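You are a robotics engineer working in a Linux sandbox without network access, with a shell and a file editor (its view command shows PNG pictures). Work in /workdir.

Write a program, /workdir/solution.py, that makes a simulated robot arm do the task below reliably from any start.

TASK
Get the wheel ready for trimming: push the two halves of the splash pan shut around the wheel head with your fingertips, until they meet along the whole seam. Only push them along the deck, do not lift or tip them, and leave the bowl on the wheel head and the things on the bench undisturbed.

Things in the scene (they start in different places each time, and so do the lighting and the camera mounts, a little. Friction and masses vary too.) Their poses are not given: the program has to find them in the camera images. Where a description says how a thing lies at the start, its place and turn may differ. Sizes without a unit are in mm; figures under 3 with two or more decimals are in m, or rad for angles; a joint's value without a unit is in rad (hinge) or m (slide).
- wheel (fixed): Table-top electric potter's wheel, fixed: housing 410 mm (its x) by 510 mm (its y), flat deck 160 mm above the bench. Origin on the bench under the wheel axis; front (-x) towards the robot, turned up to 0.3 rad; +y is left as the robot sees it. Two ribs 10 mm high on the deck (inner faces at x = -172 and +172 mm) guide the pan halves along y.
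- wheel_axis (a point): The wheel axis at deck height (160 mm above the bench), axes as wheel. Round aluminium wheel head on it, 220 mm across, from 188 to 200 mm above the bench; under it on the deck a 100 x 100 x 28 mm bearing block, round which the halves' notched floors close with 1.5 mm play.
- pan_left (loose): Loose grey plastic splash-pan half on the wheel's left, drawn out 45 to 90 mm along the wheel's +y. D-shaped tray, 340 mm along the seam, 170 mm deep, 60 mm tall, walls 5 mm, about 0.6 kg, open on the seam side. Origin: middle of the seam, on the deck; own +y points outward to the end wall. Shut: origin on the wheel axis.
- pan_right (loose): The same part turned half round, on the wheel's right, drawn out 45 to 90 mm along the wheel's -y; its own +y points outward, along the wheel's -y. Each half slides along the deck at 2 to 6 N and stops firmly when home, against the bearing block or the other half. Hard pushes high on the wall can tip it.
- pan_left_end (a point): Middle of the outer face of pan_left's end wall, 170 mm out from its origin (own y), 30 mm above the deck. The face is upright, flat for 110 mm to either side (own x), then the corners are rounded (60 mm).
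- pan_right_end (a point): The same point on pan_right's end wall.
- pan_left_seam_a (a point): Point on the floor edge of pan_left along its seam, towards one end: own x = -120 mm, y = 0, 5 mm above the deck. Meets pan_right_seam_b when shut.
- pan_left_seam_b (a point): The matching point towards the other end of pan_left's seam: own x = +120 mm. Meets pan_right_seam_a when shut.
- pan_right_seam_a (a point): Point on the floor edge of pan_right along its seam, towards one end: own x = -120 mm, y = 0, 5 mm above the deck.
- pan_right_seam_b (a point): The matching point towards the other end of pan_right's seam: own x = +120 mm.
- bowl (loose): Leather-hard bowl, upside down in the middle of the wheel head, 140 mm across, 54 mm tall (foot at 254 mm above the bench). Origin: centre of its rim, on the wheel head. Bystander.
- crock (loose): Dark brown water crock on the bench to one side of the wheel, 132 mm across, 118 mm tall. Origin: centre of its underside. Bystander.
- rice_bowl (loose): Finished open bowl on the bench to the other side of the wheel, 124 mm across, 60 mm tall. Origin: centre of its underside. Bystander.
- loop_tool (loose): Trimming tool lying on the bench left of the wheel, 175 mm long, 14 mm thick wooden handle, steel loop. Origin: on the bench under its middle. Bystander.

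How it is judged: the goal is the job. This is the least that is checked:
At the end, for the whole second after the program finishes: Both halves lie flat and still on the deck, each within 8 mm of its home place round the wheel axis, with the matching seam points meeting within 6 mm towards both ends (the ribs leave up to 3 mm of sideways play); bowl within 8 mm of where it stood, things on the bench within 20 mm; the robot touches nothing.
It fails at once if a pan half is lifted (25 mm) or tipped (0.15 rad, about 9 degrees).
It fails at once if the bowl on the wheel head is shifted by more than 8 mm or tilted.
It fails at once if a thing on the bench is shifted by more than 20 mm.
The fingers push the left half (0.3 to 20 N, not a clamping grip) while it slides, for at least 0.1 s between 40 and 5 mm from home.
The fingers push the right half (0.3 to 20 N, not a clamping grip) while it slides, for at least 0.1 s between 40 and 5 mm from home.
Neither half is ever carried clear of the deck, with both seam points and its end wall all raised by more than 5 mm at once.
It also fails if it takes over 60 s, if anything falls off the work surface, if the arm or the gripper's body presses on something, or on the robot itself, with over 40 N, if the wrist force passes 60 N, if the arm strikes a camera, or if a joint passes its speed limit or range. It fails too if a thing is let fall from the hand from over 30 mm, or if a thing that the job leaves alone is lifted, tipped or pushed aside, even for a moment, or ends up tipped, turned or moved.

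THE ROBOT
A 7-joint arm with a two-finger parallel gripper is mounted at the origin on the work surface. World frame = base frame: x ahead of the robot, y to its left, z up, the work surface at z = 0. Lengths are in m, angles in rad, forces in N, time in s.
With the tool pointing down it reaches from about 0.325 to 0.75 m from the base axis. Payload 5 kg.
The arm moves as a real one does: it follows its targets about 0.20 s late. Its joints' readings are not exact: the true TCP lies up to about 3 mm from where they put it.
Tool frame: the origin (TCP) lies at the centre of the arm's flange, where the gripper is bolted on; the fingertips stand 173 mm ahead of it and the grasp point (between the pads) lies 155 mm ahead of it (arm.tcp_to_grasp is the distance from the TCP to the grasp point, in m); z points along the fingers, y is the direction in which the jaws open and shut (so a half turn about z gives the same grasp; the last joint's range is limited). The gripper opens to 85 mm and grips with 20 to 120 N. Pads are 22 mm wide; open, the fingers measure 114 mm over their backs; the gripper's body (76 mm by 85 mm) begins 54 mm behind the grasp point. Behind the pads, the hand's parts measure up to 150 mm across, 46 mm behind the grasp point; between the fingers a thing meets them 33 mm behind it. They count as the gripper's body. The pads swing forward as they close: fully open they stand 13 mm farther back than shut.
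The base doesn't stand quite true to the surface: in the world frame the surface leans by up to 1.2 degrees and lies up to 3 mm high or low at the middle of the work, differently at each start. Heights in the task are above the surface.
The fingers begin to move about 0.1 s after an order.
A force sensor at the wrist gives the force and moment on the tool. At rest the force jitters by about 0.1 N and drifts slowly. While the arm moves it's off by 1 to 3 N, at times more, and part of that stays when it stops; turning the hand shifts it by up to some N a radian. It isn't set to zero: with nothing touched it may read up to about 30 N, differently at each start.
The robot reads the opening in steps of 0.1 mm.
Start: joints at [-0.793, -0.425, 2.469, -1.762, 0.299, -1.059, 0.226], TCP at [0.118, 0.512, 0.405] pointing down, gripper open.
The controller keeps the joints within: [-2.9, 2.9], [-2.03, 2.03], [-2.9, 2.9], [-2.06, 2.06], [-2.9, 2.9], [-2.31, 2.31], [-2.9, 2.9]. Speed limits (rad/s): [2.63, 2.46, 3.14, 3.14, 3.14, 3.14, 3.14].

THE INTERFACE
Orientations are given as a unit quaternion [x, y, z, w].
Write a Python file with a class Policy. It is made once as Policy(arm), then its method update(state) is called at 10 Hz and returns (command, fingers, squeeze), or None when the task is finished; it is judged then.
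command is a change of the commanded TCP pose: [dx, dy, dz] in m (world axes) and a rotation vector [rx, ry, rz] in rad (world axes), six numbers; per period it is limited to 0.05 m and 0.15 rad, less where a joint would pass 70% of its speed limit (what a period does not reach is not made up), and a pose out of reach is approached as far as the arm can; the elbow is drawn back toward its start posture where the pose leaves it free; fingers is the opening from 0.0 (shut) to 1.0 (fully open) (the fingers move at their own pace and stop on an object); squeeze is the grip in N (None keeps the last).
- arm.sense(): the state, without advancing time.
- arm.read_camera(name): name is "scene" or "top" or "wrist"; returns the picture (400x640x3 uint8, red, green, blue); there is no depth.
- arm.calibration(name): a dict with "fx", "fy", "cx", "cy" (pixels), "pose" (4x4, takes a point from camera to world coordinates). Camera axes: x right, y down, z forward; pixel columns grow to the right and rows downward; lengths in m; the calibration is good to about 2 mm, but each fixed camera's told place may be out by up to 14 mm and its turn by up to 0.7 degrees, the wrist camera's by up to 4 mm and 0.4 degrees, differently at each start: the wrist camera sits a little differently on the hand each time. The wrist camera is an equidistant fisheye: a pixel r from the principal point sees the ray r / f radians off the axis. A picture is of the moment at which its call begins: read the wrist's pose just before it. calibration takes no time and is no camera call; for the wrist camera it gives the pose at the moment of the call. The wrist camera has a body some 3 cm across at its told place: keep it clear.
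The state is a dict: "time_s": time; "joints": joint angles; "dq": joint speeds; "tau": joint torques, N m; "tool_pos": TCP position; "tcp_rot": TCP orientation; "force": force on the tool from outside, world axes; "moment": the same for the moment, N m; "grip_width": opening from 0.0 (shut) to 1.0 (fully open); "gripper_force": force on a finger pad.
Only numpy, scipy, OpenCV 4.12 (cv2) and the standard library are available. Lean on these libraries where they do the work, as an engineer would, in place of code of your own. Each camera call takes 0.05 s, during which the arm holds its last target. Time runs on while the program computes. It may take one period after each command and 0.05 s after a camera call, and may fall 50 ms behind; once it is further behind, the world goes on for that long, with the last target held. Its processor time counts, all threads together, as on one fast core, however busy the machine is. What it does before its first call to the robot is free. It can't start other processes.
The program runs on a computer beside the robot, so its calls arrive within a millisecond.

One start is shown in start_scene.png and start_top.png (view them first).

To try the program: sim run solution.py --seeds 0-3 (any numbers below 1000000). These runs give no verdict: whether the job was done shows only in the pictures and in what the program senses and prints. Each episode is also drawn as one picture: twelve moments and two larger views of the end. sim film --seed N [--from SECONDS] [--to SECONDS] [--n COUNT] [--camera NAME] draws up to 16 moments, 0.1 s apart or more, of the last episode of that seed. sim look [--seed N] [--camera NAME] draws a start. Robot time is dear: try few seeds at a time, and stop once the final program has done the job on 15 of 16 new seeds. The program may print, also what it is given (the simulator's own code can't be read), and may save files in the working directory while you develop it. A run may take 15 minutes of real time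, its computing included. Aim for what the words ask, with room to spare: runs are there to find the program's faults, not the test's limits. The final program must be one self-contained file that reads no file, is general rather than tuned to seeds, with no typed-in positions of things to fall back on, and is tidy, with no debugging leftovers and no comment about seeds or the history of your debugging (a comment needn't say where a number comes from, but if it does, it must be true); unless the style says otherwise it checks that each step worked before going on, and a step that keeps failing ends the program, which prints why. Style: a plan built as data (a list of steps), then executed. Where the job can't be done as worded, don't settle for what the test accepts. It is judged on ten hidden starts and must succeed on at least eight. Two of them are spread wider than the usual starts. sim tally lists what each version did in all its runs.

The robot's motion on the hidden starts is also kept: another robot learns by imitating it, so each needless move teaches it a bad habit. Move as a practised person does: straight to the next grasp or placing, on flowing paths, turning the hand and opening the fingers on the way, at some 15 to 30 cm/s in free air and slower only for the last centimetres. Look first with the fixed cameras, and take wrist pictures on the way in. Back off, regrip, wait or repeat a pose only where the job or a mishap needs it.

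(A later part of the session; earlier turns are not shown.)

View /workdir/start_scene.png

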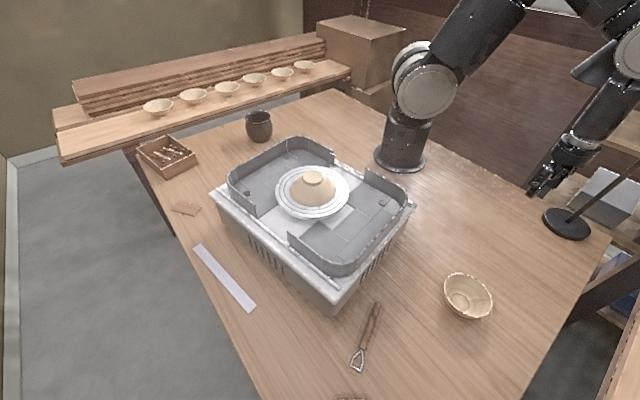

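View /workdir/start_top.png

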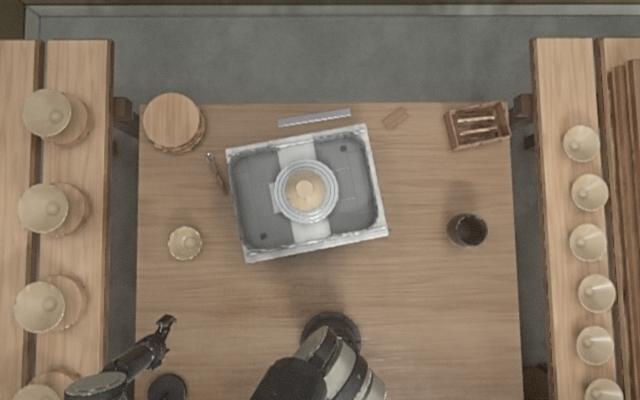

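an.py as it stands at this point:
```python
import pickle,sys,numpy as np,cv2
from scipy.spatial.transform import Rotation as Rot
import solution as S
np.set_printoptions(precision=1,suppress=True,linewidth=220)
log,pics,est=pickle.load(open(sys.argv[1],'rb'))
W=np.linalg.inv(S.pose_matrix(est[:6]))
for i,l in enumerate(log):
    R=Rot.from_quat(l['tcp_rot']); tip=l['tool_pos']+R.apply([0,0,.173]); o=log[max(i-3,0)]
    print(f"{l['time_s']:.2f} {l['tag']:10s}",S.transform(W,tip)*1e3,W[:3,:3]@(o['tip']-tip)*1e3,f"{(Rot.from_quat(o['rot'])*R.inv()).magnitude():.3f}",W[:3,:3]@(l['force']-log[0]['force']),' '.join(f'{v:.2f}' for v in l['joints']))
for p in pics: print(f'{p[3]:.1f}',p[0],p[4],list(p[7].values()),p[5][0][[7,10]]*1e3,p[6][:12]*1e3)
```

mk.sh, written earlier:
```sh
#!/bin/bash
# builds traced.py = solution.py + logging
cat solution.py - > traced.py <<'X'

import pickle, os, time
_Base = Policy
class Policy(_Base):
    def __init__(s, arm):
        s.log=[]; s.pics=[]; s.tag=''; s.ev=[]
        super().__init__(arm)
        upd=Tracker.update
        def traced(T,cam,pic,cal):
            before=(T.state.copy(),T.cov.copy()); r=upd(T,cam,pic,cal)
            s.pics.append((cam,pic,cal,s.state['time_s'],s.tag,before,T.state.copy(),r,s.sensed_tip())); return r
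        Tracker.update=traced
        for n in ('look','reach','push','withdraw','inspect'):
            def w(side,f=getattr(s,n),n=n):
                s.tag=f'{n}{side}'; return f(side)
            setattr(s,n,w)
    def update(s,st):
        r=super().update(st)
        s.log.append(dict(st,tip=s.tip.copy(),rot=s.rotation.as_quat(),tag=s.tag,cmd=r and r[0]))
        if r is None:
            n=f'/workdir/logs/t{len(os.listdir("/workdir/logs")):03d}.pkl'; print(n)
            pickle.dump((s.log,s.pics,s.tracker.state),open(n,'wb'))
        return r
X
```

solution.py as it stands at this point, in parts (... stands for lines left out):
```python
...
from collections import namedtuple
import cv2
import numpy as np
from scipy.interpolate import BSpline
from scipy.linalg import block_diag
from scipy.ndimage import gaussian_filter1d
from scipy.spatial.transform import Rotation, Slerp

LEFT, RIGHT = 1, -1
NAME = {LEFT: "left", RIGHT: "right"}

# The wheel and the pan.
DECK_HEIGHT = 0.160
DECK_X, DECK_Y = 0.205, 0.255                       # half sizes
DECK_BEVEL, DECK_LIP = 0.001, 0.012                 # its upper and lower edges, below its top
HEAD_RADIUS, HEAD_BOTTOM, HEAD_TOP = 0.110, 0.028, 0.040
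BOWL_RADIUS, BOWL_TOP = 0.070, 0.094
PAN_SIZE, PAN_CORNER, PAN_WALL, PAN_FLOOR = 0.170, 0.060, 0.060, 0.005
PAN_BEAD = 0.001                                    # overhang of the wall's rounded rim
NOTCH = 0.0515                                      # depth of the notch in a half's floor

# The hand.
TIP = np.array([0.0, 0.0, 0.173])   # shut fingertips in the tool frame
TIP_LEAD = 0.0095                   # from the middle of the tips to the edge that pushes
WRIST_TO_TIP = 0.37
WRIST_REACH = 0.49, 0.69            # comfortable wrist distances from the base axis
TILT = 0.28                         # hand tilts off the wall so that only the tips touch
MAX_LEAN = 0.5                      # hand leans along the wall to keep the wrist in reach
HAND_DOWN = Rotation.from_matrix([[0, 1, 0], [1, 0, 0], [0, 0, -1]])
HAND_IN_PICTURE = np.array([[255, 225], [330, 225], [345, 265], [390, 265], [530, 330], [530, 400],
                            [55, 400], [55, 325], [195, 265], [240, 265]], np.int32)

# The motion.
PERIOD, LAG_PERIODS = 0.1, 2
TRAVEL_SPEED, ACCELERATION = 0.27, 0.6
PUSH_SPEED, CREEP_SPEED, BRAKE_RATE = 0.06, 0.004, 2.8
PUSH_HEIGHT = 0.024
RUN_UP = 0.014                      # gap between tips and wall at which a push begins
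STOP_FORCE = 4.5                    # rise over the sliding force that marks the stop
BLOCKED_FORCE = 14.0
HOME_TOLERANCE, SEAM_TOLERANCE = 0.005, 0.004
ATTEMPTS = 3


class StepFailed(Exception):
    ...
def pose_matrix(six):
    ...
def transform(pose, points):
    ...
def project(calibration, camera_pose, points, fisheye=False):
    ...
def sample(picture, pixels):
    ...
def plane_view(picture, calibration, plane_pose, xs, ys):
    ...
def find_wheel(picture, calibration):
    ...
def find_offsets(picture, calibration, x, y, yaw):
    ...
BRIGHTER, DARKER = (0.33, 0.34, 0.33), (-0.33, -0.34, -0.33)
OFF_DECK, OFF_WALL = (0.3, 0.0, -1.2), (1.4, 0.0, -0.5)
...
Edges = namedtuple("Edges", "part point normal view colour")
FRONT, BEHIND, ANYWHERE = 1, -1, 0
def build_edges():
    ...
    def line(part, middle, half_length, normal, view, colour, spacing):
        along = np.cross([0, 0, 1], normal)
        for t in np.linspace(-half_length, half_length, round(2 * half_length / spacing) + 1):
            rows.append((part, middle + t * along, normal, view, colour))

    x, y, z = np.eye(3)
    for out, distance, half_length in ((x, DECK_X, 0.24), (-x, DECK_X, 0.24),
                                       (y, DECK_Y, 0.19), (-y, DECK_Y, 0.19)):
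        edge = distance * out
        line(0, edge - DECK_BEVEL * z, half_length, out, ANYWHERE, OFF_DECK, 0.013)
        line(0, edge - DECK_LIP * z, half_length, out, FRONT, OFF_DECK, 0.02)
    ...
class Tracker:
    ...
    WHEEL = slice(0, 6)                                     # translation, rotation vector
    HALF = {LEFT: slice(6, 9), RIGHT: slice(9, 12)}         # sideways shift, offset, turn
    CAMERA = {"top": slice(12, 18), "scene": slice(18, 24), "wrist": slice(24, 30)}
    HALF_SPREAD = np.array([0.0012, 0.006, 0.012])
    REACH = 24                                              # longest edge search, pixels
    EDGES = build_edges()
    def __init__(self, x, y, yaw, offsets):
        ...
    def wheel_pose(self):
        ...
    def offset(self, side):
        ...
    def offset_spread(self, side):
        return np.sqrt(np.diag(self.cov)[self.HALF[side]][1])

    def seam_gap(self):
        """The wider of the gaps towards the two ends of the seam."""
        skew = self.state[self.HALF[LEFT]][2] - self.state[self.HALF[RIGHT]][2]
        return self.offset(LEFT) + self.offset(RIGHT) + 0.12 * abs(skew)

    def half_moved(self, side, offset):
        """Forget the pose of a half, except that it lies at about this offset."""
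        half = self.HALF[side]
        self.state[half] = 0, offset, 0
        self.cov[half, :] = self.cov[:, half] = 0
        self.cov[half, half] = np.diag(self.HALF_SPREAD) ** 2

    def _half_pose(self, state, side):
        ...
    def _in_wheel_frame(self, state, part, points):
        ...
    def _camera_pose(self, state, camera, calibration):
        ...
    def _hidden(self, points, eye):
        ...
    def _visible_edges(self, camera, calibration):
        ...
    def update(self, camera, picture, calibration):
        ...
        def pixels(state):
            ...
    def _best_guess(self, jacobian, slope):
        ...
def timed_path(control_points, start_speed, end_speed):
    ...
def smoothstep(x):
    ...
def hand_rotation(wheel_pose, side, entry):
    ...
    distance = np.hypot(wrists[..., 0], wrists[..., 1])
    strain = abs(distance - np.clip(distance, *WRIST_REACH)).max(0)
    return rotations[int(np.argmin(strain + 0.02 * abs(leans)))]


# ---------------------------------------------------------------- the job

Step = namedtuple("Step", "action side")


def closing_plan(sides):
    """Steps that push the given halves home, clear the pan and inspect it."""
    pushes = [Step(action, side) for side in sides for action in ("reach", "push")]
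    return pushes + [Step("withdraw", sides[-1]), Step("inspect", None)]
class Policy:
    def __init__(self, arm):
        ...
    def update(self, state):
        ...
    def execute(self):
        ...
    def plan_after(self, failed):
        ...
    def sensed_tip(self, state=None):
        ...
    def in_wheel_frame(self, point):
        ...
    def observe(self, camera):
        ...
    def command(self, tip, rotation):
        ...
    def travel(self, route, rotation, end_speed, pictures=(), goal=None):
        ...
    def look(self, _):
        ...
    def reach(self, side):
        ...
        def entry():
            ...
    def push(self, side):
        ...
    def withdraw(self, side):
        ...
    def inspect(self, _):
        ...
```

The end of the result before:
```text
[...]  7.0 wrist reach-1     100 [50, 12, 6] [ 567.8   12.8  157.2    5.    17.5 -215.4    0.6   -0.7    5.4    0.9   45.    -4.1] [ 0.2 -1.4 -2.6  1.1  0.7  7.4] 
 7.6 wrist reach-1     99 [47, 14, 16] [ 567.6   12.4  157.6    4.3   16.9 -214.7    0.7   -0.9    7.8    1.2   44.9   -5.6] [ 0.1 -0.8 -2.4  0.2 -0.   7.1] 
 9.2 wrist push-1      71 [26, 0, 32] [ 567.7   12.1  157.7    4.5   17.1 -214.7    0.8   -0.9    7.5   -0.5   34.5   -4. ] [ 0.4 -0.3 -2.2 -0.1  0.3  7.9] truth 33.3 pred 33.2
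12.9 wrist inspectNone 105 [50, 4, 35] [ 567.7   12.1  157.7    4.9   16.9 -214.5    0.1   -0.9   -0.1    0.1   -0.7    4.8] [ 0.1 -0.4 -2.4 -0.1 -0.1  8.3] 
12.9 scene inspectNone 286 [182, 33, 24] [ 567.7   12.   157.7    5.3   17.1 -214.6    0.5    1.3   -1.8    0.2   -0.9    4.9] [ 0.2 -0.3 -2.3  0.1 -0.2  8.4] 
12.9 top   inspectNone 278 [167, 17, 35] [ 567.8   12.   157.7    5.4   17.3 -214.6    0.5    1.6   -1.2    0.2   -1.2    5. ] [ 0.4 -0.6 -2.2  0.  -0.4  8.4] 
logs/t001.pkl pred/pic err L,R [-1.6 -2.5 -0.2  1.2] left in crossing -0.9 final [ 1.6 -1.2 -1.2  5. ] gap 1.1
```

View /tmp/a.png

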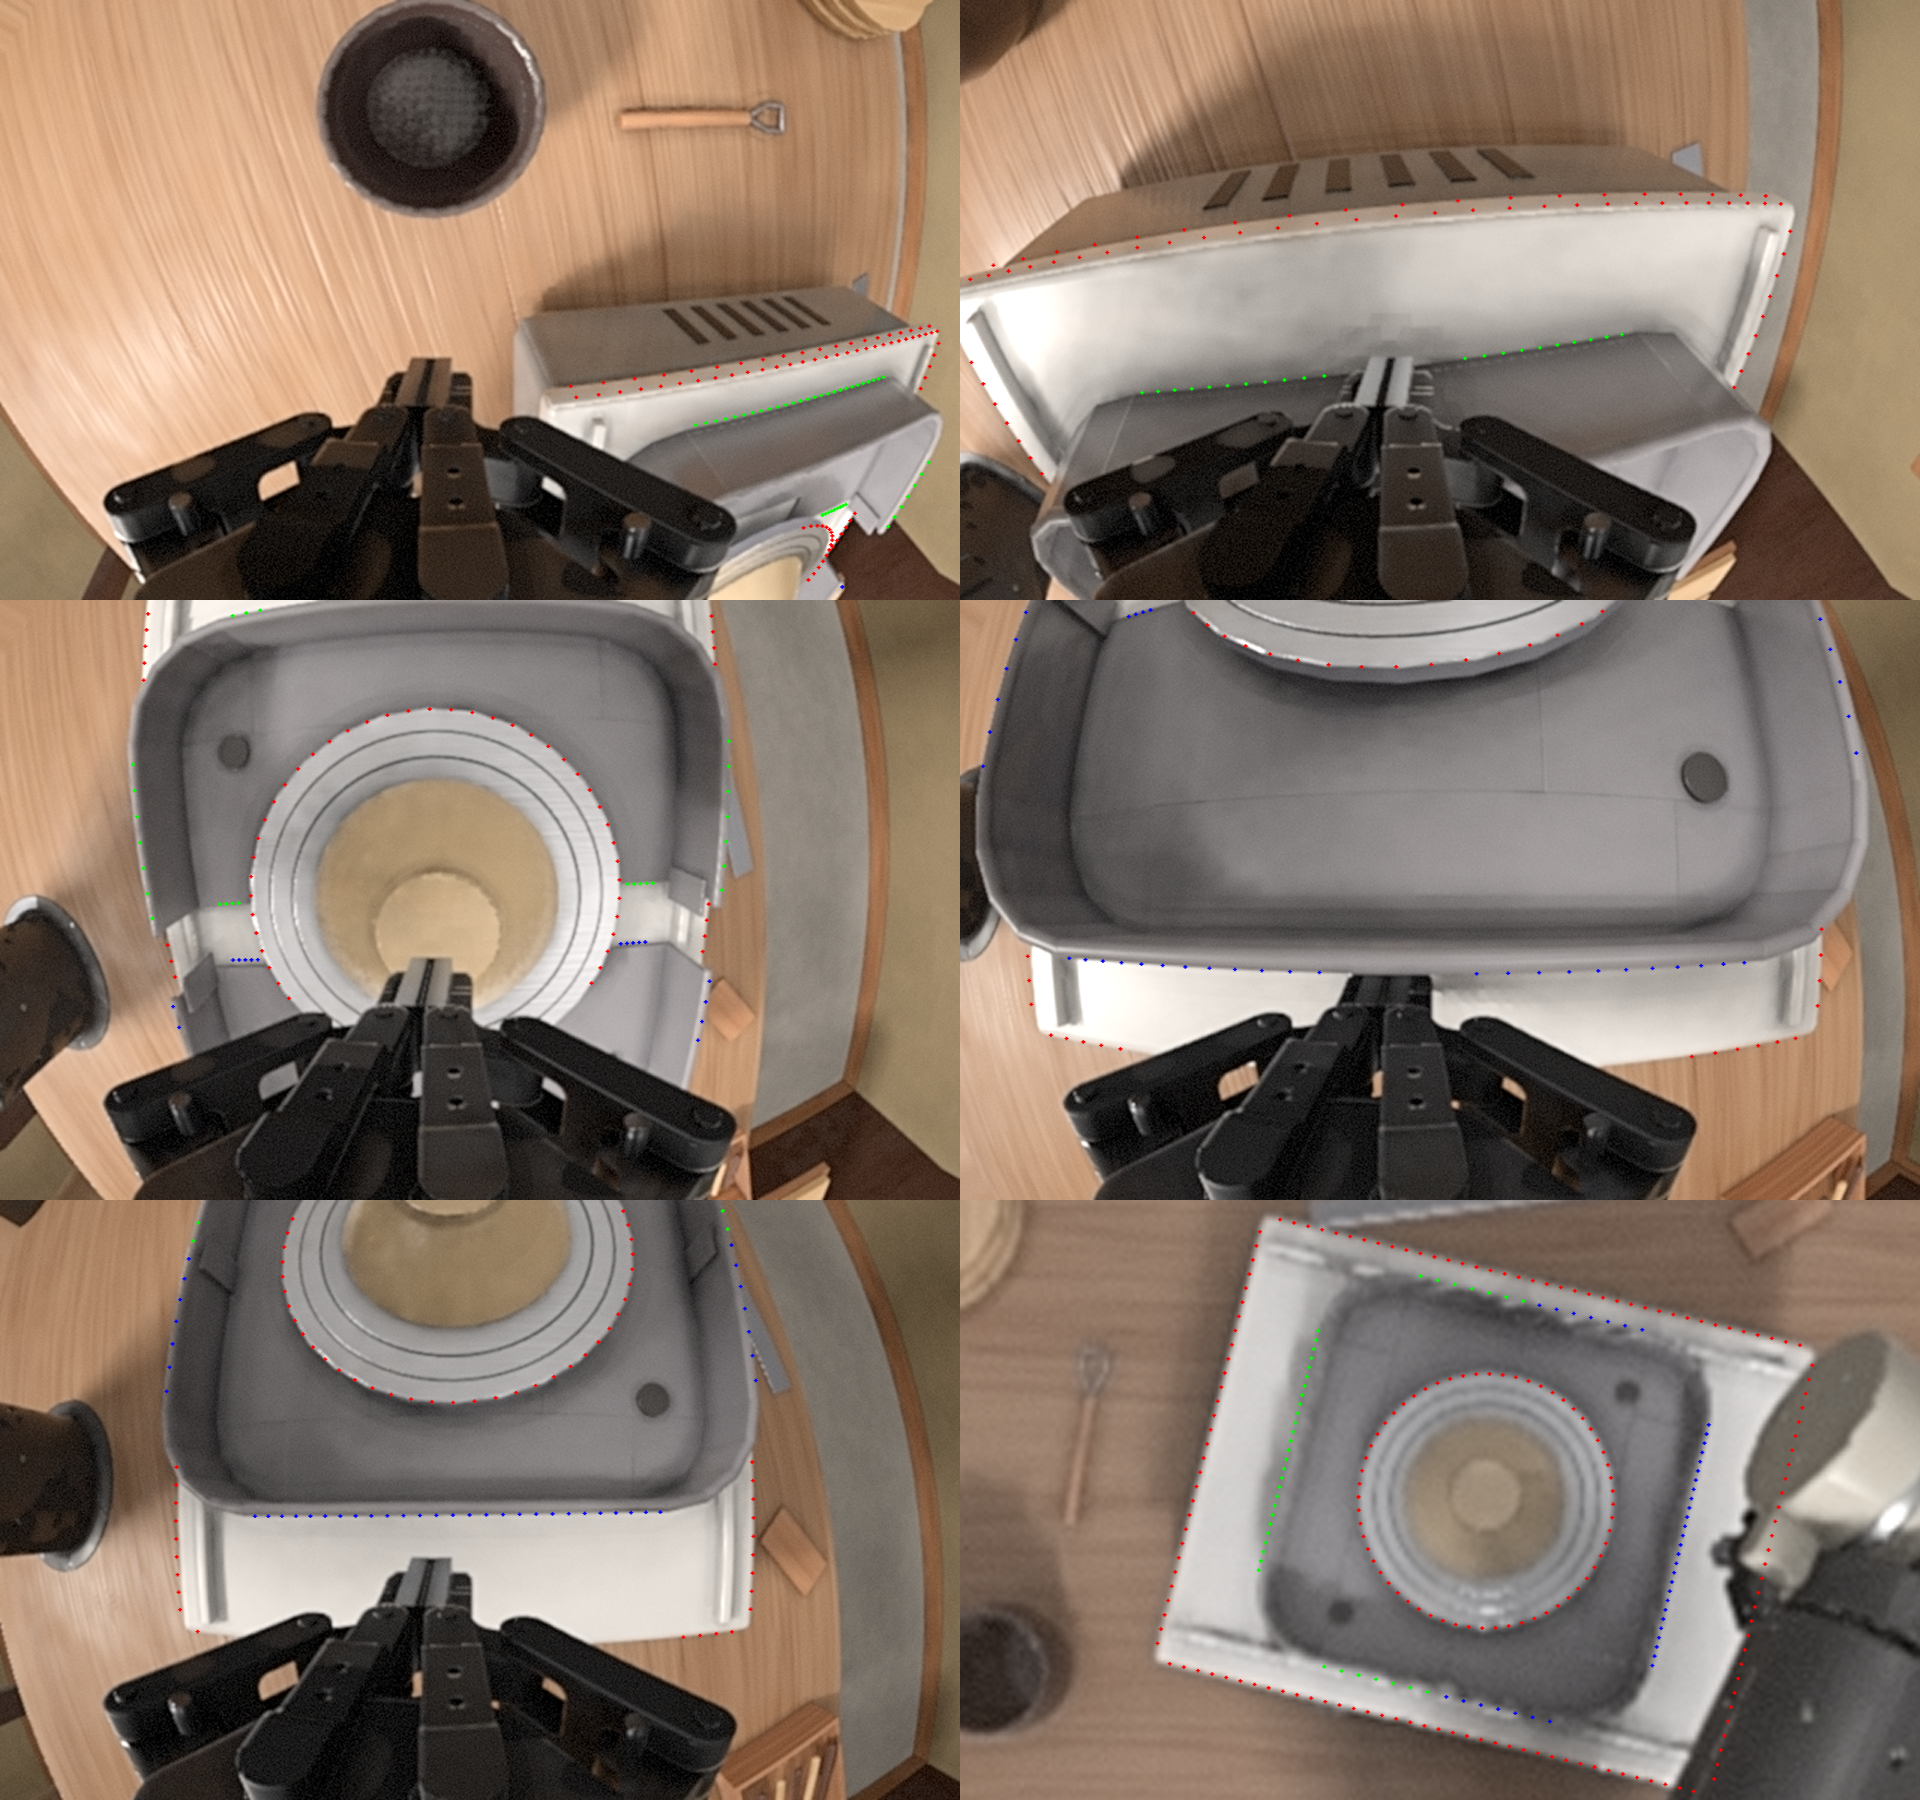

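```bash
cd /workdir; python3 - <<'E'
s=open('solution.py').read()
s=s.replace("""        line(0, edge - DECK_BEVEL * z, half_length, out, ANYWHERE, OFF_DECK, 0.013)
""","""        line(0, edge - DECK_BEVEL / 2 * z, half_length, out, BEHIND, OFF_DECK, 0.013)
        line(0, edge - DECK_BEVEL * out, half_length, out, FRONT, OFF_DECK, 0.02)
""")
s=s.replace("DECK_BEVEL, DECK_LIP = 0.001, 0.012                 # its upper and lower edges, below its top","DECK_BEVEL, DECK_LIP = 0.002, 0.011                 # rounding and thickness of its edge")
s=s.replace('''    def half_moved(self, side, offset):
        """Forget the pose of a half, except that it lies at about this offset."""''','''    def half_moved(self, side, offset, doubt=1.0):
        """Forget the pose of a half, except that it lies at about this offset."""''')
s=s.replace("self.cov[half, half] = np.diag(self.HALF_SPREAD) ** 2","self.cov[half, half] = np.diag(self.HALF_SPREAD * [1, doubt, 1]) ** 2")
s=s.replace("TIP_LEAD = 0.0095 ","TIP_LEAD = 0.010  ")
a=s.index('Step = namedtuple')
s=s[:a]+'''Step = namedtuple("Step", "action side", defaults=[None])


def closing_plan(sides):
    """Steps that push the given halves home, clear the pan and inspect it."""
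    pushes = [Step(action, side) for side in sides for action in ("reach", "push")]
    return pushes + [Step("withdraw"), Step("inspect")]


class Policy:
    def __init__(self, arm):
        self.arm = arm
        self.open_sides = [LEFT, RIGHT]
        self.plan = [Step("look")] + closing_plan(self.open_sides)
        self.tracker = None
        self.state = None
        self.tip = self.rotation = None     # commanded pose of the fingertips
        self.recent_tips = []               # commanded places, from the one now due onward
        self.touching = None                # the side whose wall the tips are on
        self.commands = self.execute()

    def update(self, state):
        self.state = state
        return next(self.commands, None)

    def execute(self):
        """Carry out the plan; after a failed step, plan afresh for the halves still open."""
        self.tip, self.rotation = self.sensed_tip(), Rotation.from_quat(self.state["tcp_rot"])
        self.recent_tips = [self.tip]
        failures = 0
        while self.plan:
            step = self.plan.pop(0)
            try:
                yield from getattr(self, step.action)(step.side)
            except StepFailed as failure:
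                failures += 1
                print(f"step '{step.action}' failed: {failure}")
                self.plan = self.recovery_plan(step) if failures < ATTEMPTS else self.parting_plan(step)
        if failures >= ATTEMPTS:
            print(f"gave up after {ATTEMPTS} failed steps; the pan is not known to be shut")
        else:
            print(f"pan shut, seam gap measured at {1000 * max(self.tracker.seam_gap(), 0):.1f} mm")

    def recovery_plan(self, failed):
        if failed.action == "look":
            return [failed] + self.plan
        return [Step("withdraw"), Step("look_again")] + closing_plan(self.open_sides)

    def parting_plan(self, failed):
        return [] if failed.action == "withdraw" else [Step("withdraw")]

    # ---- sensing and commanding

    def sensed_tip(self):
        return self.state["tool_pos"] + Rotation.from_quat(self.state["tcp_rot"]).apply(TIP)

    def tracking_error(self):
        """Where the tips are, relative to where the commands should have brought them by now."""
        return self.sensed_tip() - self.recent_tips[0]

    def in_wheel_frame(self, point):
        return transform(np.linalg.inv(self.tracker.wheel_pose()), point)

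    def observe(self, camera):
        calibration = self.arm.calibration(camera)
        return self.tracker.update(camera, self.arm.read_camera(camera), calibration)

    def command(self, tip, rotation):
        """The order that takes the shut fingertips to a pose."""
        shift = tip - rotation.apply(TIP) - (self.tip - self.rotation.apply(TIP))
        turn = (rotation * self.rotation.inv()).as_rotvec()
        self.tip, self.rotation = tip, rotation
        self.recent_tips = self.recent_tips[-LAG_PERIODS:] + [tip]
        return np.r_[shift, turn], 0.0, SQUEEZE

    def make_up_lost_motion(self):
        """The controller drops what it cannot reach: take that off the pose held as commanded."""
        error = self.tracking_error()
        allowance = 0.004 + 0.4 * np.linalg.norm(self.tip - self.recent_tips[0])
        lost = 0.5 * error * max(0.0, 1 - allowance / (np.linalg.norm(error) + 1e-9))
        self.tip = self.tip + lost
        self.recent_tips = [tip + lost for tip in self.recent_tips]

    def travel(self, route, rotation, end_speed, pictures=(), goal=None):
        """Follow a route in the wheel frame, turning the hand and taking wrist pictures.

        `pictures` are shares of the way. `goal` gives the route's end by the latest
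        estimate, and the path bends towards it.
        """
        start, pose = self.tip, self.tracker.wheel_pose()
        points, shares = timed_path([start, *transform(pose, np.array(route))],
                                    PUSH_SPEED if self.touching else 0.0, end_speed)
        turn = Slerp([0, 1], Rotation.concatenate([self.rotation, rotation]))
        pictures, bend, free_force = list(pictures), np.zeros(3), None
        self.touching = None
        for point, share in zip(points, shares):
            if free_force is None:
                if np.linalg.norm(self.sensed_tip() - start) > 0.005:
                    free_force = self.state["force"]
            elif np.linalg.norm(self.state["force"] - free_force) > BLOCKED_FORCE:
                yield self.command(2 * self.recent_tips[0] - self.recent_tips[1], self.rotation)
                raise StepFailed("the hand met something on its way")
            if pictures and share >= pictures[0]:
                pictures.pop(0)
                self.observe("wrist")
            if goal:
                bend += 0.4 * (transform(self.tracker.wheel_pose(), goal()) - points[-1] - bend)
            self.make_up_lost_motion()
            yield self.command(point + bend, turn(smoothstep(share / 0.92)))

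    def survey(self, cameras, doubt):
        """Let the arm arrive, then measure both halves afresh."""
        for _ in range(LAG_PERIODS):
            yield self.command(self.tip, self.rotation)
        for side in (LEFT, RIGHT):
            self.tracker.half_moved(side, self.tracker.offset(side), doubt)
        for camera in cameras:
            self.observe(camera)

    # ---- steps

    def look(self, _):
        """Find the wheel and the halves with the fixed cameras."""
        picture, calibration = self.arm.read_camera("top"), self.arm.calibration("top")
        wheel = find_wheel(picture, calibration)
        self.tracker = Tracker(*wheel, find_offsets(picture, calibration, *wheel))
        if min(self.tracker.update("top", picture, calibration).values()) < 8:
            raise StepFailed("the wheel and the halves do not match the top picture")
        self.observe("scene")
        yield from ()

    def look_again(self, _):
        """After a mishap, find out where the halves are now."""
        yield from self.survey(("scene", "top", "wrist"), doubt=3.0)

    def reach(self, side):
        """Bring the tips to a half's end wall, arriving along the push at pushing speed."""
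        def entry():
            out = PAN_SIZE + self.tracker.offset(side) + TIP_LEAD + RUN_UP
            return np.array([0, side * out, PUSH_HEIGHT])

        x, y, z = self.in_wheel_frame(self.tip)
        out = abs(entry()[1])
        if abs(x) > DECK_X and side * y > 0:        # from afar, round the half's corner
            route = [(0.55 * x, side * max(0.5 * (side * y + out), out + 0.03), z + 0.01),
                     (-0.03, side * (out + 0.04), 0.05), (0, side * (out + 0.025), PUSH_HEIGHT)]
            pictures = (0.62, 0.85)
        elif side * y < 0:                          # from the other half, over the bowl
            route = [(x, y - side * 0.025, z + 0.005), (0, y - side * 0.02, max(z, 0.115)),
                     (0, 0.4 * y, 0.150), (0, side * 0.4 * out, 0.150),
                     (0, side * (out + 0.02), 0.125), (0, side * (out + 0.03), PUSH_HEIGHT + 0.004)]
            pictures = (0.5, 0.78)
        else:                                       # from above this half
            route = [(0, side * (out + 0.02), max(z, 0.1)), (0, side * (out + 0.03), PUSH_HEIGHT)]
            pictures = (0.4,)
        rotation = hand_rotation(self.tracker.wheel_pose(), side, entry())
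        yield from self.travel(route + [entry()], rotation, PUSH_SPEED, pictures, entry)
        miss = np.linalg.norm(self.tracking_error())
        if miss > 0.025:
            raise StepFailed(f"the tips are {1000 * miss:.0f} mm off their way to the {NAME[side]} half")

    def push(self, side):
        """Slide a half along the deck, braking as it nears home, until it is felt to stop."""
        pose = self.tracker.wheel_pose()
        outward = side * pose[:3, 1]
        home = transform(pose, np.array([0, side * (PAN_SIZE + TIP_LEAD), PUSH_HEIGHT]))
        start_offset = self.tracker.offset(side)
        creep_from, speed, measured = 0.006, PUSH_SPEED, False
        free_force, sliding_forces = self.state["force"] @ outward, []
        self.touching = side
        while True:
            tip, force = self.sensed_tip(), self.state["force"] @ outward
            offset = (tip - home) @ outward
            sliding = np.median(sliding_forces) if sliding_forces else free_force + 4.0
            if force - free_force > BLOCKED_FORCE or (
                    speed <= 3 * CREEP_SPEED and force - sliding > STOP_FORCE):
                break
            if offset < -0.015:
                self.tracker.half_moved(side, start_offset)
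                raise StepFailed(f"no stop was felt on the {NAME[side]} half")
            if HOME_TOLERANCE < offset < start_offset - 0.004:
                sliding_forces.append(force)
            if not measured and 0.012 < offset < min(0.034, start_offset - 0.008):
                # With the tips on the wall, the half's offset is the way that is left to go.
                measured = True
                self.tracker.half_moved(side, offset)
                if self.observe("wrist")[side] >= 6:
                    home = home + (offset - self.tracker.offset(side)) * outward
                    creep_from = 0.001 + self.tracker.offset_spread(side)
            from_home = self.tip + self.tracking_error() - home
            to_go = from_home @ outward
            speed = np.clip(CREEP_SPEED + BRAKE_RATE * (to_go - creep_from), CREEP_SPEED, speed)
            astray = from_home - to_go * outward
            yield self.command(self.tip - speed * PERIOD * outward - 0.2 * astray, self.rotation)

        self.tracker.half_moved(side, offset)
        ease_off = 0.003 - self.tracking_error() @ -outward + (self.recent_tips[0] - self.tip) @ outward
        yield self.command(self.tip + ease_off * outward, self.rotation)
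        if offset > HOME_TOLERANCE:
            raise StepFailed(f"the {NAME[side]} half stopped {1000 * offset:.0f} mm short of home")
        self.open_sides = [s for s in self.open_sides if s != side]

    def withdraw(self, _):
        """Take the tips off the wall and up clear of the pan, unless they are there already."""
        if self.tracker is None:
            return
        x, y, z = self.in_wheel_frame(self.tip)
        if z < CLEAR_HEIGHT - 0.02 and abs(x) < DECK_X:
            away = np.sign(y) * 0.02
            yield from self.travel([(x, y + away, z + 0.004), (x, y + away, (z + CLEAR_HEIGHT) / 2),
                                    (x, y + away / 2, CLEAR_HEIGHT)], self.rotation, 0.0)

    def inspect(self, _):
        """Check in fresh pictures that both halves are home and meet at both ends."""
        yield from self.survey(("wrist", "scene", "top"), doubt=1.0)
        worst = {side: self.tracker.offset(side) + self.tracker.offset_spread(side)
                 for side in (LEFT, RIGHT)}
        gap = self.tracker.seam_gap()
        if max(worst.values()) > HOME_TOLERANCE or gap > SEAM_TOLERANCE:
            self.open_sides = [max(worst, key=worst.get)]
            raise StepFailed(f"the {NAME[self.open_sides[0]]} half is not seen to be home "
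                             f"(seam gap {1000 * gap:.1f} mm)")
'''
s=s.replace("""        ease_off = 0.003 - self.tracking_error() @ -outward + (self.recent_tips[0] - self.tip) @ outward
""","""        ease_off = 0.003 + (self.recent_tips[0] - self.tip) @ outward
""")
s=s.replace("PUSH_HEIGHT = 0.024\n","PUSH_HEIGHT, CLEAR_HEIGHT = 0.024, 0.13     # of the tips above the deck\n").replace("WRIST_TO_TIP = 0.37\n","SQUEEZE = 20.0\nWRIST_TO_TIP = 0.37\n")
open('solution.py','w').write(s)
E
./mk.sh; sim run traced.py --seeds 1-4; python3 replay.py
```

```text
seed 1: stopped at 10.62 s: the force at the wrist passed 60 N (10.62 s, 0.18 s of it while the program computed)
  peaks (forces smoothed over 0.04 s; joint_speed as a share of its limit): {'wrist_N': 63.3, 'joint_speed': 0.61}
seed 2: ran (14.82 s, 0.17 s of it while the program computed)
  peaks (forces smoothed over 0.04 s; joint_speed as a share of its limit): {'wrist_N': 6.91, 'joint_speed': 0.42}
  printed:
    pan shut, seam gap measured at 0.0 mm
    /workdir/logs/t003.pkl
seed 3: stopped at 9.36 s: the force at the wrist passed 60 N (9.36 s, 0.17 s of it while the program computed)
  peaks (forces smoothed over 0.04 s; joint_speed as a share of its limit): {'wrist_N': 62.37, 'joint_speed': 0.63}
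seed 4: ran (15.02 s, 0.17 s of it while the program computed)
  peaks (forces smoothed over 0.04 s; joint_speed as a share of its limit): {'wrist_N': 8.83, 'joint_speed': 0.43}
  printed:
    pan shut, seam gap measured at 0.6 mm
    /workdir/logs/t002.pkl
seed 1 drawn, picture: /workdir/pics/film_18_1.png
seed 2 drawn, picture: /workdir/pics/film_18_2.png
seed 3 drawn, picture: /workdir/pics/film_18_3.png
seed 4 drawn, picture: /workdir/pics/film_18_4.png
4 run
logs/t001.pkl pred/pic err L,R [-3.7 -3.6  0.2  1.4] left in crossing -1.0 final [ 1.  -1.2 -1.7  3.5] gap 0.5
logs/t002.pkl pred/pic err L,R [-4.5 -3.5  0.7  0.7] left in crossing -0.6 final [ 0.4 -0.1 -2.4  0.5] gap 0.7
logs/t003.pkl pred/pic err L,R [-3.4 -3.   0.6  1.4] left in crossing -0.9 final [ 0.2 -0.7 -2.9 -4.6] gap -0.3
```

```bash
cd /workdir; sim film --seed 3 --from 7.8 --to 9.4 --n 16 --camera wrist; python3 an.py logs/t003.pkl | sed -n 55,125p
```

View /workdir/pics/film_18_3.png

```text
picture: /workdir/pics/part_0_3.png
5.83 push1      [ -0.2 181.7  27.4] [-0.1  0.  -0.2] 0.000 [ 0.   1.2 -0.7] -1.88 -0.79 2.53 -1.49 0.15 -1.11 -0.60
5.92 push1      [ -0.2 181.3  27.4] [-0.1 -0.  -0.2] 0.000 [-0.3  1.  -0.5] -1.88 -0.79 2.53 -1.49 0.15 -1.11 -0.60
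6.03 push1      [ -0.2 181.   27.4] [-0.1 -0.  -0.2] 0.000 [-0.2  1.5 -0.5] -1.88 -0.79 2.53 -1.49 0.15 -1.11 -0.60
6.12 push1      [ -0.2 180.6  27.4] [-0.1 -0.  -0.1] 0.000 [-0.1  1.5 -0.5] -1.88 -0.79 2.53 -1.49 0.15 -1.11 -0.60
6.22 push1      [ -0.2 180.2  27.4] [-0.  -0.  -0.1] 0.000 [-0.1  1.5 -0.5] -1.88 -0.79 2.53 -1.49 0.15 -1.11 -0.60
6.33 push1      [ -0.2 179.8  27.4] [-0.  -0.  -0.1] 0.000 [ 0.2  1.4 -0.6] -1.88 -0.79 2.53 -1.49 0.15 -1.10 -0.60
6.42 push1      [ -0.2 179.4  27.4] [-0.  -0.  -0.1] 0.000 [ 0.2  1.3 -0.7] -1.88 -0.79 2.53 -1.49 0.15 -1.10 -0.60
6.53 push1      [ -0.2 179.   27.4] [-0.  -0.  -0.1] 0.000 [ 0.1  1.1 -0.8] -1.88 -0.79 2.53 -1.50 0.15 -1.10 -0.61
6.62 push1      [ -0.2 178.6  27.4] [-0.  -0.1 -0.1] 0.000 [-0.2  2.  -0.8] -1.88 -0.79 2.53 -1.50 0.15 -1.10 -0.61
6.72 push1      [ -0.2 178.5  27.3] [-0.  -0.4 -0.1] 0.001 [-0.5  4.2 -0.7] -1.88 -0.79 2.53 -1.50 0.15 -1.10 -0.61
6.83 push1      [ -0.2 178.4  27.3] [ 0.  -0.6 -0.1] 0.001 [-1.   6.3 -0.1] -1.88 -0.79 2.53 -1.50 0.15 -1.10 -0.61
6.92 reach-1    [ -0.3 178.3  27.3] [ 0.1 -1.  -0.1] 0.002 [-1.1  6.1 -0.5] -1.88 -0.79 2.53 -1.50 0.15 -1.10 -0.61
7.03 reach-1    [ -0.3 178.9  27.7] [ 0.1 -2.  -0.5] 0.002 [ 0.1 -0.2 -0. ] -1.88 -0.79 2.53 -1.50 0.15 -1.10 -0.61
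7.12 reach-1    [ -0.3 183.4  29.9] [ 0.1 -2.6 -2.7] 0.002 [0.7 0.  0.3] -1.88 -0.79 2.53 -1.48 0.15 -1.12 -0.60
7.22 reach-1    [ -0.3 189.7  34. ] [ 0.1 -1.  -3.4] 0.001 [-0.1  0.2 -0.1] -1.88 -0.80 2.53 -1.46 0.15 -1.14 -0.60
7.33 reach-1    [ -0.7 194.   41.6] [ 0.5  1.5 -2.4] 0.004 [-0.9  0.2 -0.5] -1.88 -0.80 2.52 -1.43 0.15 -1.17 -0.60
7.42 reach-1    [ -0.7 194.9  54.6] [ 0.5  3.6 -1.2] 0.005 [-0.1 -1.1 -0.7] -1.88 -0.78 2.52 -1.41 0.15 -1.20 -0.61
7.53 reach-1    [ -0.5 191.7  72. ] [0.1 4.4 0.1] 0.004 [0.9 1.1 1. ] -1.88 -0.75 2.50 -1.40 0.15 -1.23 -0.62
7.62 reach-1    [  0.  184.6  91.1] [-0.4  3.1  0.7] 0.002 [0.6 0.2 0.9] -1.88 -0.71 2.49 -1.41 0.14 -1.25 -0.63
7.72 reach-1    [  0.2 171.4 107.9] [-0.7  3.2  0.2] 0.005 [-0.2 -0.6 -1.1] -1.88 -0.66 2.48 -1.43 0.13 -1.25 -0.65
7.83 reach-1    [ -0.5 152.5 121.6] [0.  3.  0.3] 0.005 [-1.1 -1.4  1.5] -1.88 -0.60 2.46 -1.46 0.13 -1.25 -0.68
7.92 reach-1    [ -0.6 130.5 132.4] [0.1 0.8 0.1] 0.006 [-0.8 -0.4  1.5] -1.88 -0.54 2.45 -1.51 0.12 -1.24 -0.71
8.03 reach-1    [ -0.6 106.1 140.5] [ 0.  -0.2 -0.9] 0.007 [-0.6 -0.1  1.2] -1.89 -0.48 2.44 -1.56 0.11 -1.22 -0.75
8.12 reach-1    [ -0.5  80.6 146. ] [-0.1 -0.7 -1.6] 0.009 [0.4 0.5 2.1] -1.91 -0.42 2.42 -1.61 0.11 -1.21 -0.79
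8.22 reach-1    [ -0.1  54.3 149.7] [-0.5 -0.7 -2.1] 0.009 [-0.3 -0.9  0.9] -1.94 -0.36 2.42 -1.64 0.11 -1.19 -0.84
8.32 reach-1    [ -0.2  28.4 151.9] [-0.4 -1.1 -2.2] 0.010 [-0.3 -0.1  0.3] -1.98 -0.31 2.41 -1.67 0.12 -1.18 -0.89
8.47 reach-1    [  0.4  -9.6 153.9] [-1.  10.5 -3.1] 0.024 [ 2.1 -1.9  1.2] -2.06 -0.26 2.41 -1.70 0.15 -1.16 -0.98
8.57 reach-1    [  0.2 -29.6 153.7] [-0.8  3.9 -2.6] 0.017 [ 0.6 -0.7 -1. ] -2.11 -0.25 2.42 -1.71 0.17 -1.16 -1.05
8.68 reach-1    [ -0.4 -51.9 151.9] [ 0.  -0.4 -1.9] 0.013 [0.2 1.  0.3] -2.19 -0.25 2.43 -1.70 0.22 -1.16 -1.13
8.78 reach-1    [  0.1 -77.7 150.6] [-0.4 -1.1 -2.2] 0.010 [ 0.1 -1.  -0.3] -2.28 -0.26 2.44 -1.69 0.27 -1.16 -1.23
8.88 reach-1    [   0.5 -105.   149.1] [-0.7 -0.2 -2.6] 0.007 [ 0.3 -1.  -0.3] -2.38 -0.28 2.46 -1.67 0.32 -1.18 -1.33
8.97 reach-1    [   0.7 -132.3  146.4] [-0.9  0.6 -2.5] 0.003 [ 0.3 -0.8  0.2] -2.49 -0.31 2.48 -1.64 0.38 -1.20 -1.43
9.07 reach-1    [   0.9 -159.1  142.4] [-1.   1.2 -1.9] 0.002 [-0.1 -1.3 -0. ] -2.60 -0.35 2.50 -1.60 0.43 -1.22 -1.53
9.22 reach-1    [   0.4 -197.2  132.7] [-0.5 13.3  2.6] 0.009 [ 1.1 -0.9 -2.3] -2.75 -0.41 2.53 -1.55 0.49 -1.25 -1.65
9.32 reach-1    [   0.1 -215.2  126.1] [-0.2  5.9  1.6] 0.004 [0.8 0.2 0.2] -2.82 -0.45 2.53 -1.52 0.54 -1.27 -1.72
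9.43 reach-1    [   0.  -232.2  117.8] [-0.  -0.7 -1.8] 0.011 [0.3 0.8 1.3] -2.86 -0.51 2.49 -1.50 0.61 -1.29 -1.82
9.53 reach-1    [  -0.5 -250.3  104. ] [ 0.5 -0.6 -2.4] 0.014 [-0.  -2.  -0.7] -2.88 -0.59 2.41 -1.49 0.70 -1.31 -1.94
9.62 reach-1    [  -1.1 -263.1   84.2] [ 1.2 -1.  -0.4] 0.010 [-0.1 -1.8  0.6] -2.89 -0.69 2.32 -1.48 0.80 -1.33 -2.05
9.72 reach-1    [  -1.2 -270.5   62.1] [ 1.3 -1.4  2.1] 0.013 [ 1.3 -1.7 -0.3] -2.89 -0.77 2.25 -1.48 0.88 -1.34 -2.13
9.82 reach-1    [  -2.6 -272.1   43.1] [ 2.8 -1.3  3.7] 0.020 [ 0.8 -1.6 -1.7] -2.89 -0.83 2.22 -1.50 0.93 -1.33 -2.18
9.93 push-1     [  -2.4 -268.5   32.1] [ 2.6 -1.   2.2] 0.016 [-0.5 -1.8 -0.9] -2.89 -0.85 2.22 -1.51 0.96 -1.32 -2.21
10.03 push-1     [  -0.7 -260.7   28.9] [ 0.9 -1.1 -2.2] 0.005 [-0.7  0.4  0.3] -2.87 -0.85 2.22 -1.53 0.97 -1.30 -2.22
10.12 push-1     [   1.5 -252.2   29.5] [-1.3 -1.4 -5.5] 0.007 [ 0.5 -0.7 -0.1] -2.86 -0.84 2.21 -1.54 0.98 -1.29 -2.22
10.22 push-1     [   2.5 -245.2   29.2] [-1.8 -2.4 -4.7] 0.010 [ 0.2 -0.7  0.3] -2.84 -0.84 2.21 -1.55 0.99 -1.29 -2.22
10.32 push-1     [   2.  -239.7   26.9] [-1.2 -1.8 -2.9] 0.007 [ 0.7 -2.   0.5] -2.83 -0.84 2.21 -1.56 0.99 -1.28 -2.21
10.43 push-1     [   0.9 -234.7   24.3] [-0.5 -0.9 -1.5] 0.003 [ 0.2 -3.3  2.6] -2.81 -0.84 2.21 -1.57 1.00 -1.27 -2.21
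10.53 push-1     [   0.1 -229.1   22.6] [-0.1 -0.4 -0.5] 0.000 [ 0.2 -2.8  2.5] -2.80 -0.84 2.20 -1.58 1.00 -1.27 -2.20
10.62 push-1     [  -0.1 -223.3   21.9] [-0.1 -0.3 -0.1] 0.001 [ 0.9 -3.2  2.7] -2.78 -0.84 2.20 -1.59 1.00 -1.26 -2.20
10.72 push-1     [  -0.1 -217.1   22.1] [-0.1 -0.5 -0.1] 0.001 [ 0.5 -1.6 -0.4] -2.77 -0.84 2.20 -1.60 1.00 -1.26 -2.19
10.82 push-1     [  -0.1 -210.8   22.5] [-0.  -0.8 -0.2] 0.001 [ 0.1 -2.2 -1.4] -2.75 -0.83 2.19 -1.60 1.01 -1.26 -2.19
10.97 push-1     [   0.1 -202.5   23. ] [-0.2 -3.1 -0.4] 0.001 [ 0.2 -1.1 -1.1] -2.73 -0.83 2.19 -1.61 1.01 -1.25 -2.18
11.07 push-1     [   0.1 -198.5   23. ] [-0.1 -1.4 -0.2] 0.001 [ 0.3 -1.9 -0.3] -2.72 -0.83 2.19 -1.62 1.01 -1.25 -2.17
11.18 push-1     [   0.1 -194.6   23.1] [-0.2  0.4 -0.1] 0.001 [-0.2 -1.3 -1.5] -2.71 -0.82 2.19 -1.62 1.01 -1.25 -2.16
11.28 push-1     [   0.3 -191.3   23.4] [-0.4  0.4 -0.3] 0.002 [-0.1 -1.1 -1. ] -2.71 -0.82 2.19 -1.63 1.01 -1.24 -2.16
11.38 push-1     [   0.2 -188.2   23.6] [-0.2  0.2 -0.3] 0.001 [ 0.1 -2.3 -1.5] -2.70 -0.81 2.19 -1.63 1.00 -1.24 -2.15
11.47 push-1     [   0.2 -185.6   23.7] [-0.2  0.1 -0.3] 0.001 [-0.1 -1.7 -1.4] -2.70 -0.81 2.20 -1.63 1.00 -1.23 -2.14
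11.57 push-1     [   0.1 -183.8   23.8] [-0.2  0.2 -0.3] 0.001 [ 0.3 -1.6 -1.7] -2.69 -0.80 2.20 -1.64 1.00 -1.23 -2.14
11.68 push-1     [   0.1 -182.5   23.7] [-0.1  0.2 -0.3] 0.001 [-0.1 -1.9 -1.5] -2.69 -0.80 2.21 -1.64 0.99 -1.22 -2.13
11.78 push-1     [   0.  -181.7   23.7] [-0.   0.3 -0.2] 0.001 [ 0.2 -3.8 -0.6] -2.69 -0.79 2.21 -1.64 0.98 -1.22 -2.12
11.88 push-1     [   0.  -181.2   23.7] [-0.   0.4 -0.2] 0.001 [ 0.4 -3.6 -0.5] -2.69 -0.79 2.22 -1.64 0.98 -1.21 -2.12
11.97 push-1     [   0.  -180.4   23.7] [-0.   0.1 -0.2] 0.000 [ 0.4 -3.3 -0.5] -2.69 -0.78 2.23 -1.64 0.97 -1.21 -2.11
12.07 push-1     [   0.1 -179.6   23.7] [-0.  -0.3 -0.2] 0.001 [ 0.4 -3.4 -1. ] -2.69 -0.78 2.23 -1.64 0.97 -1.20 -2.11
12.18 push-1     [   0.1 -179.    23.7] [-0.1 -0.5 -0.2] 0.001 [ 0.2 -6.4 -1.3] -2.69 -0.77 2.24 -1.64 0.96 -1.20 -2.10
12.28 withdrawNone [   0.1 -179.    23.8] [-0.1 -0.1 -0.2] 0.001 [ 0.1 -7.2 -1.6] -2.69 -0.77 2.25 -1.64 0.96 -1.20 -2.10
12.38 withdrawNone [  -0.3 -179.4   23.8] [ 0.3  0.8 -0.1] 0.002 [ 0.   0.3 -0.3] -2.70 -0.77 2.25 -1.64 0.95 -1.19 -2.09
12.47 withdrawNone [  -0.1 -183.1   25. ] [ 0.2  0.6 -1.4] 0.002 [ 0.4 -0.6 -0.4] -2.71 -0.76 2.26 -1.64 0.94 -1.19 -2.09
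12.57 withdrawNone [  -0.5 -189.1   29.8] [ 0.6  0.2 -2.8] 0.003 [ 0.6 -0.1 -1.4] -2.72 -0.76 2.26 -1.63 0.93 -1.21 -2.09
12.68 withdrawNone [  -0.7 -194.6   39.5] [ 0.8  0.1 -3.5] 0.004 [-0.2 -0.7 -0.2] -2.72 -0.74 2.25 -1.61 0.91 -1.23 -2.08
12.78 withdrawNone [  -0.2 -198.3   55.2] [ 0.3  0.3 -4.3] 0.004 [ 0.7  0.7 -0.4] -2.72 -0.72 2.24 -1.59 0.89 -1.26 -2.06
12.88 withdrawNone [   0.4 -199.3   74.5] [-0.3  0.3 -3.5] 0.004 [-0.8  1.3  0.7] -2.71 -0.70 2.22 -1.57 0.87 -1.29 -2.03
12.97 withdrawNone [   1.  -198.1   93.6] [-0.9  0.2 -1.3] 0.005 [ 0.5 -0.7 -0.1] -2.70 -0.67 2.20 -1.55 0.85 -1.33 -2.01
```

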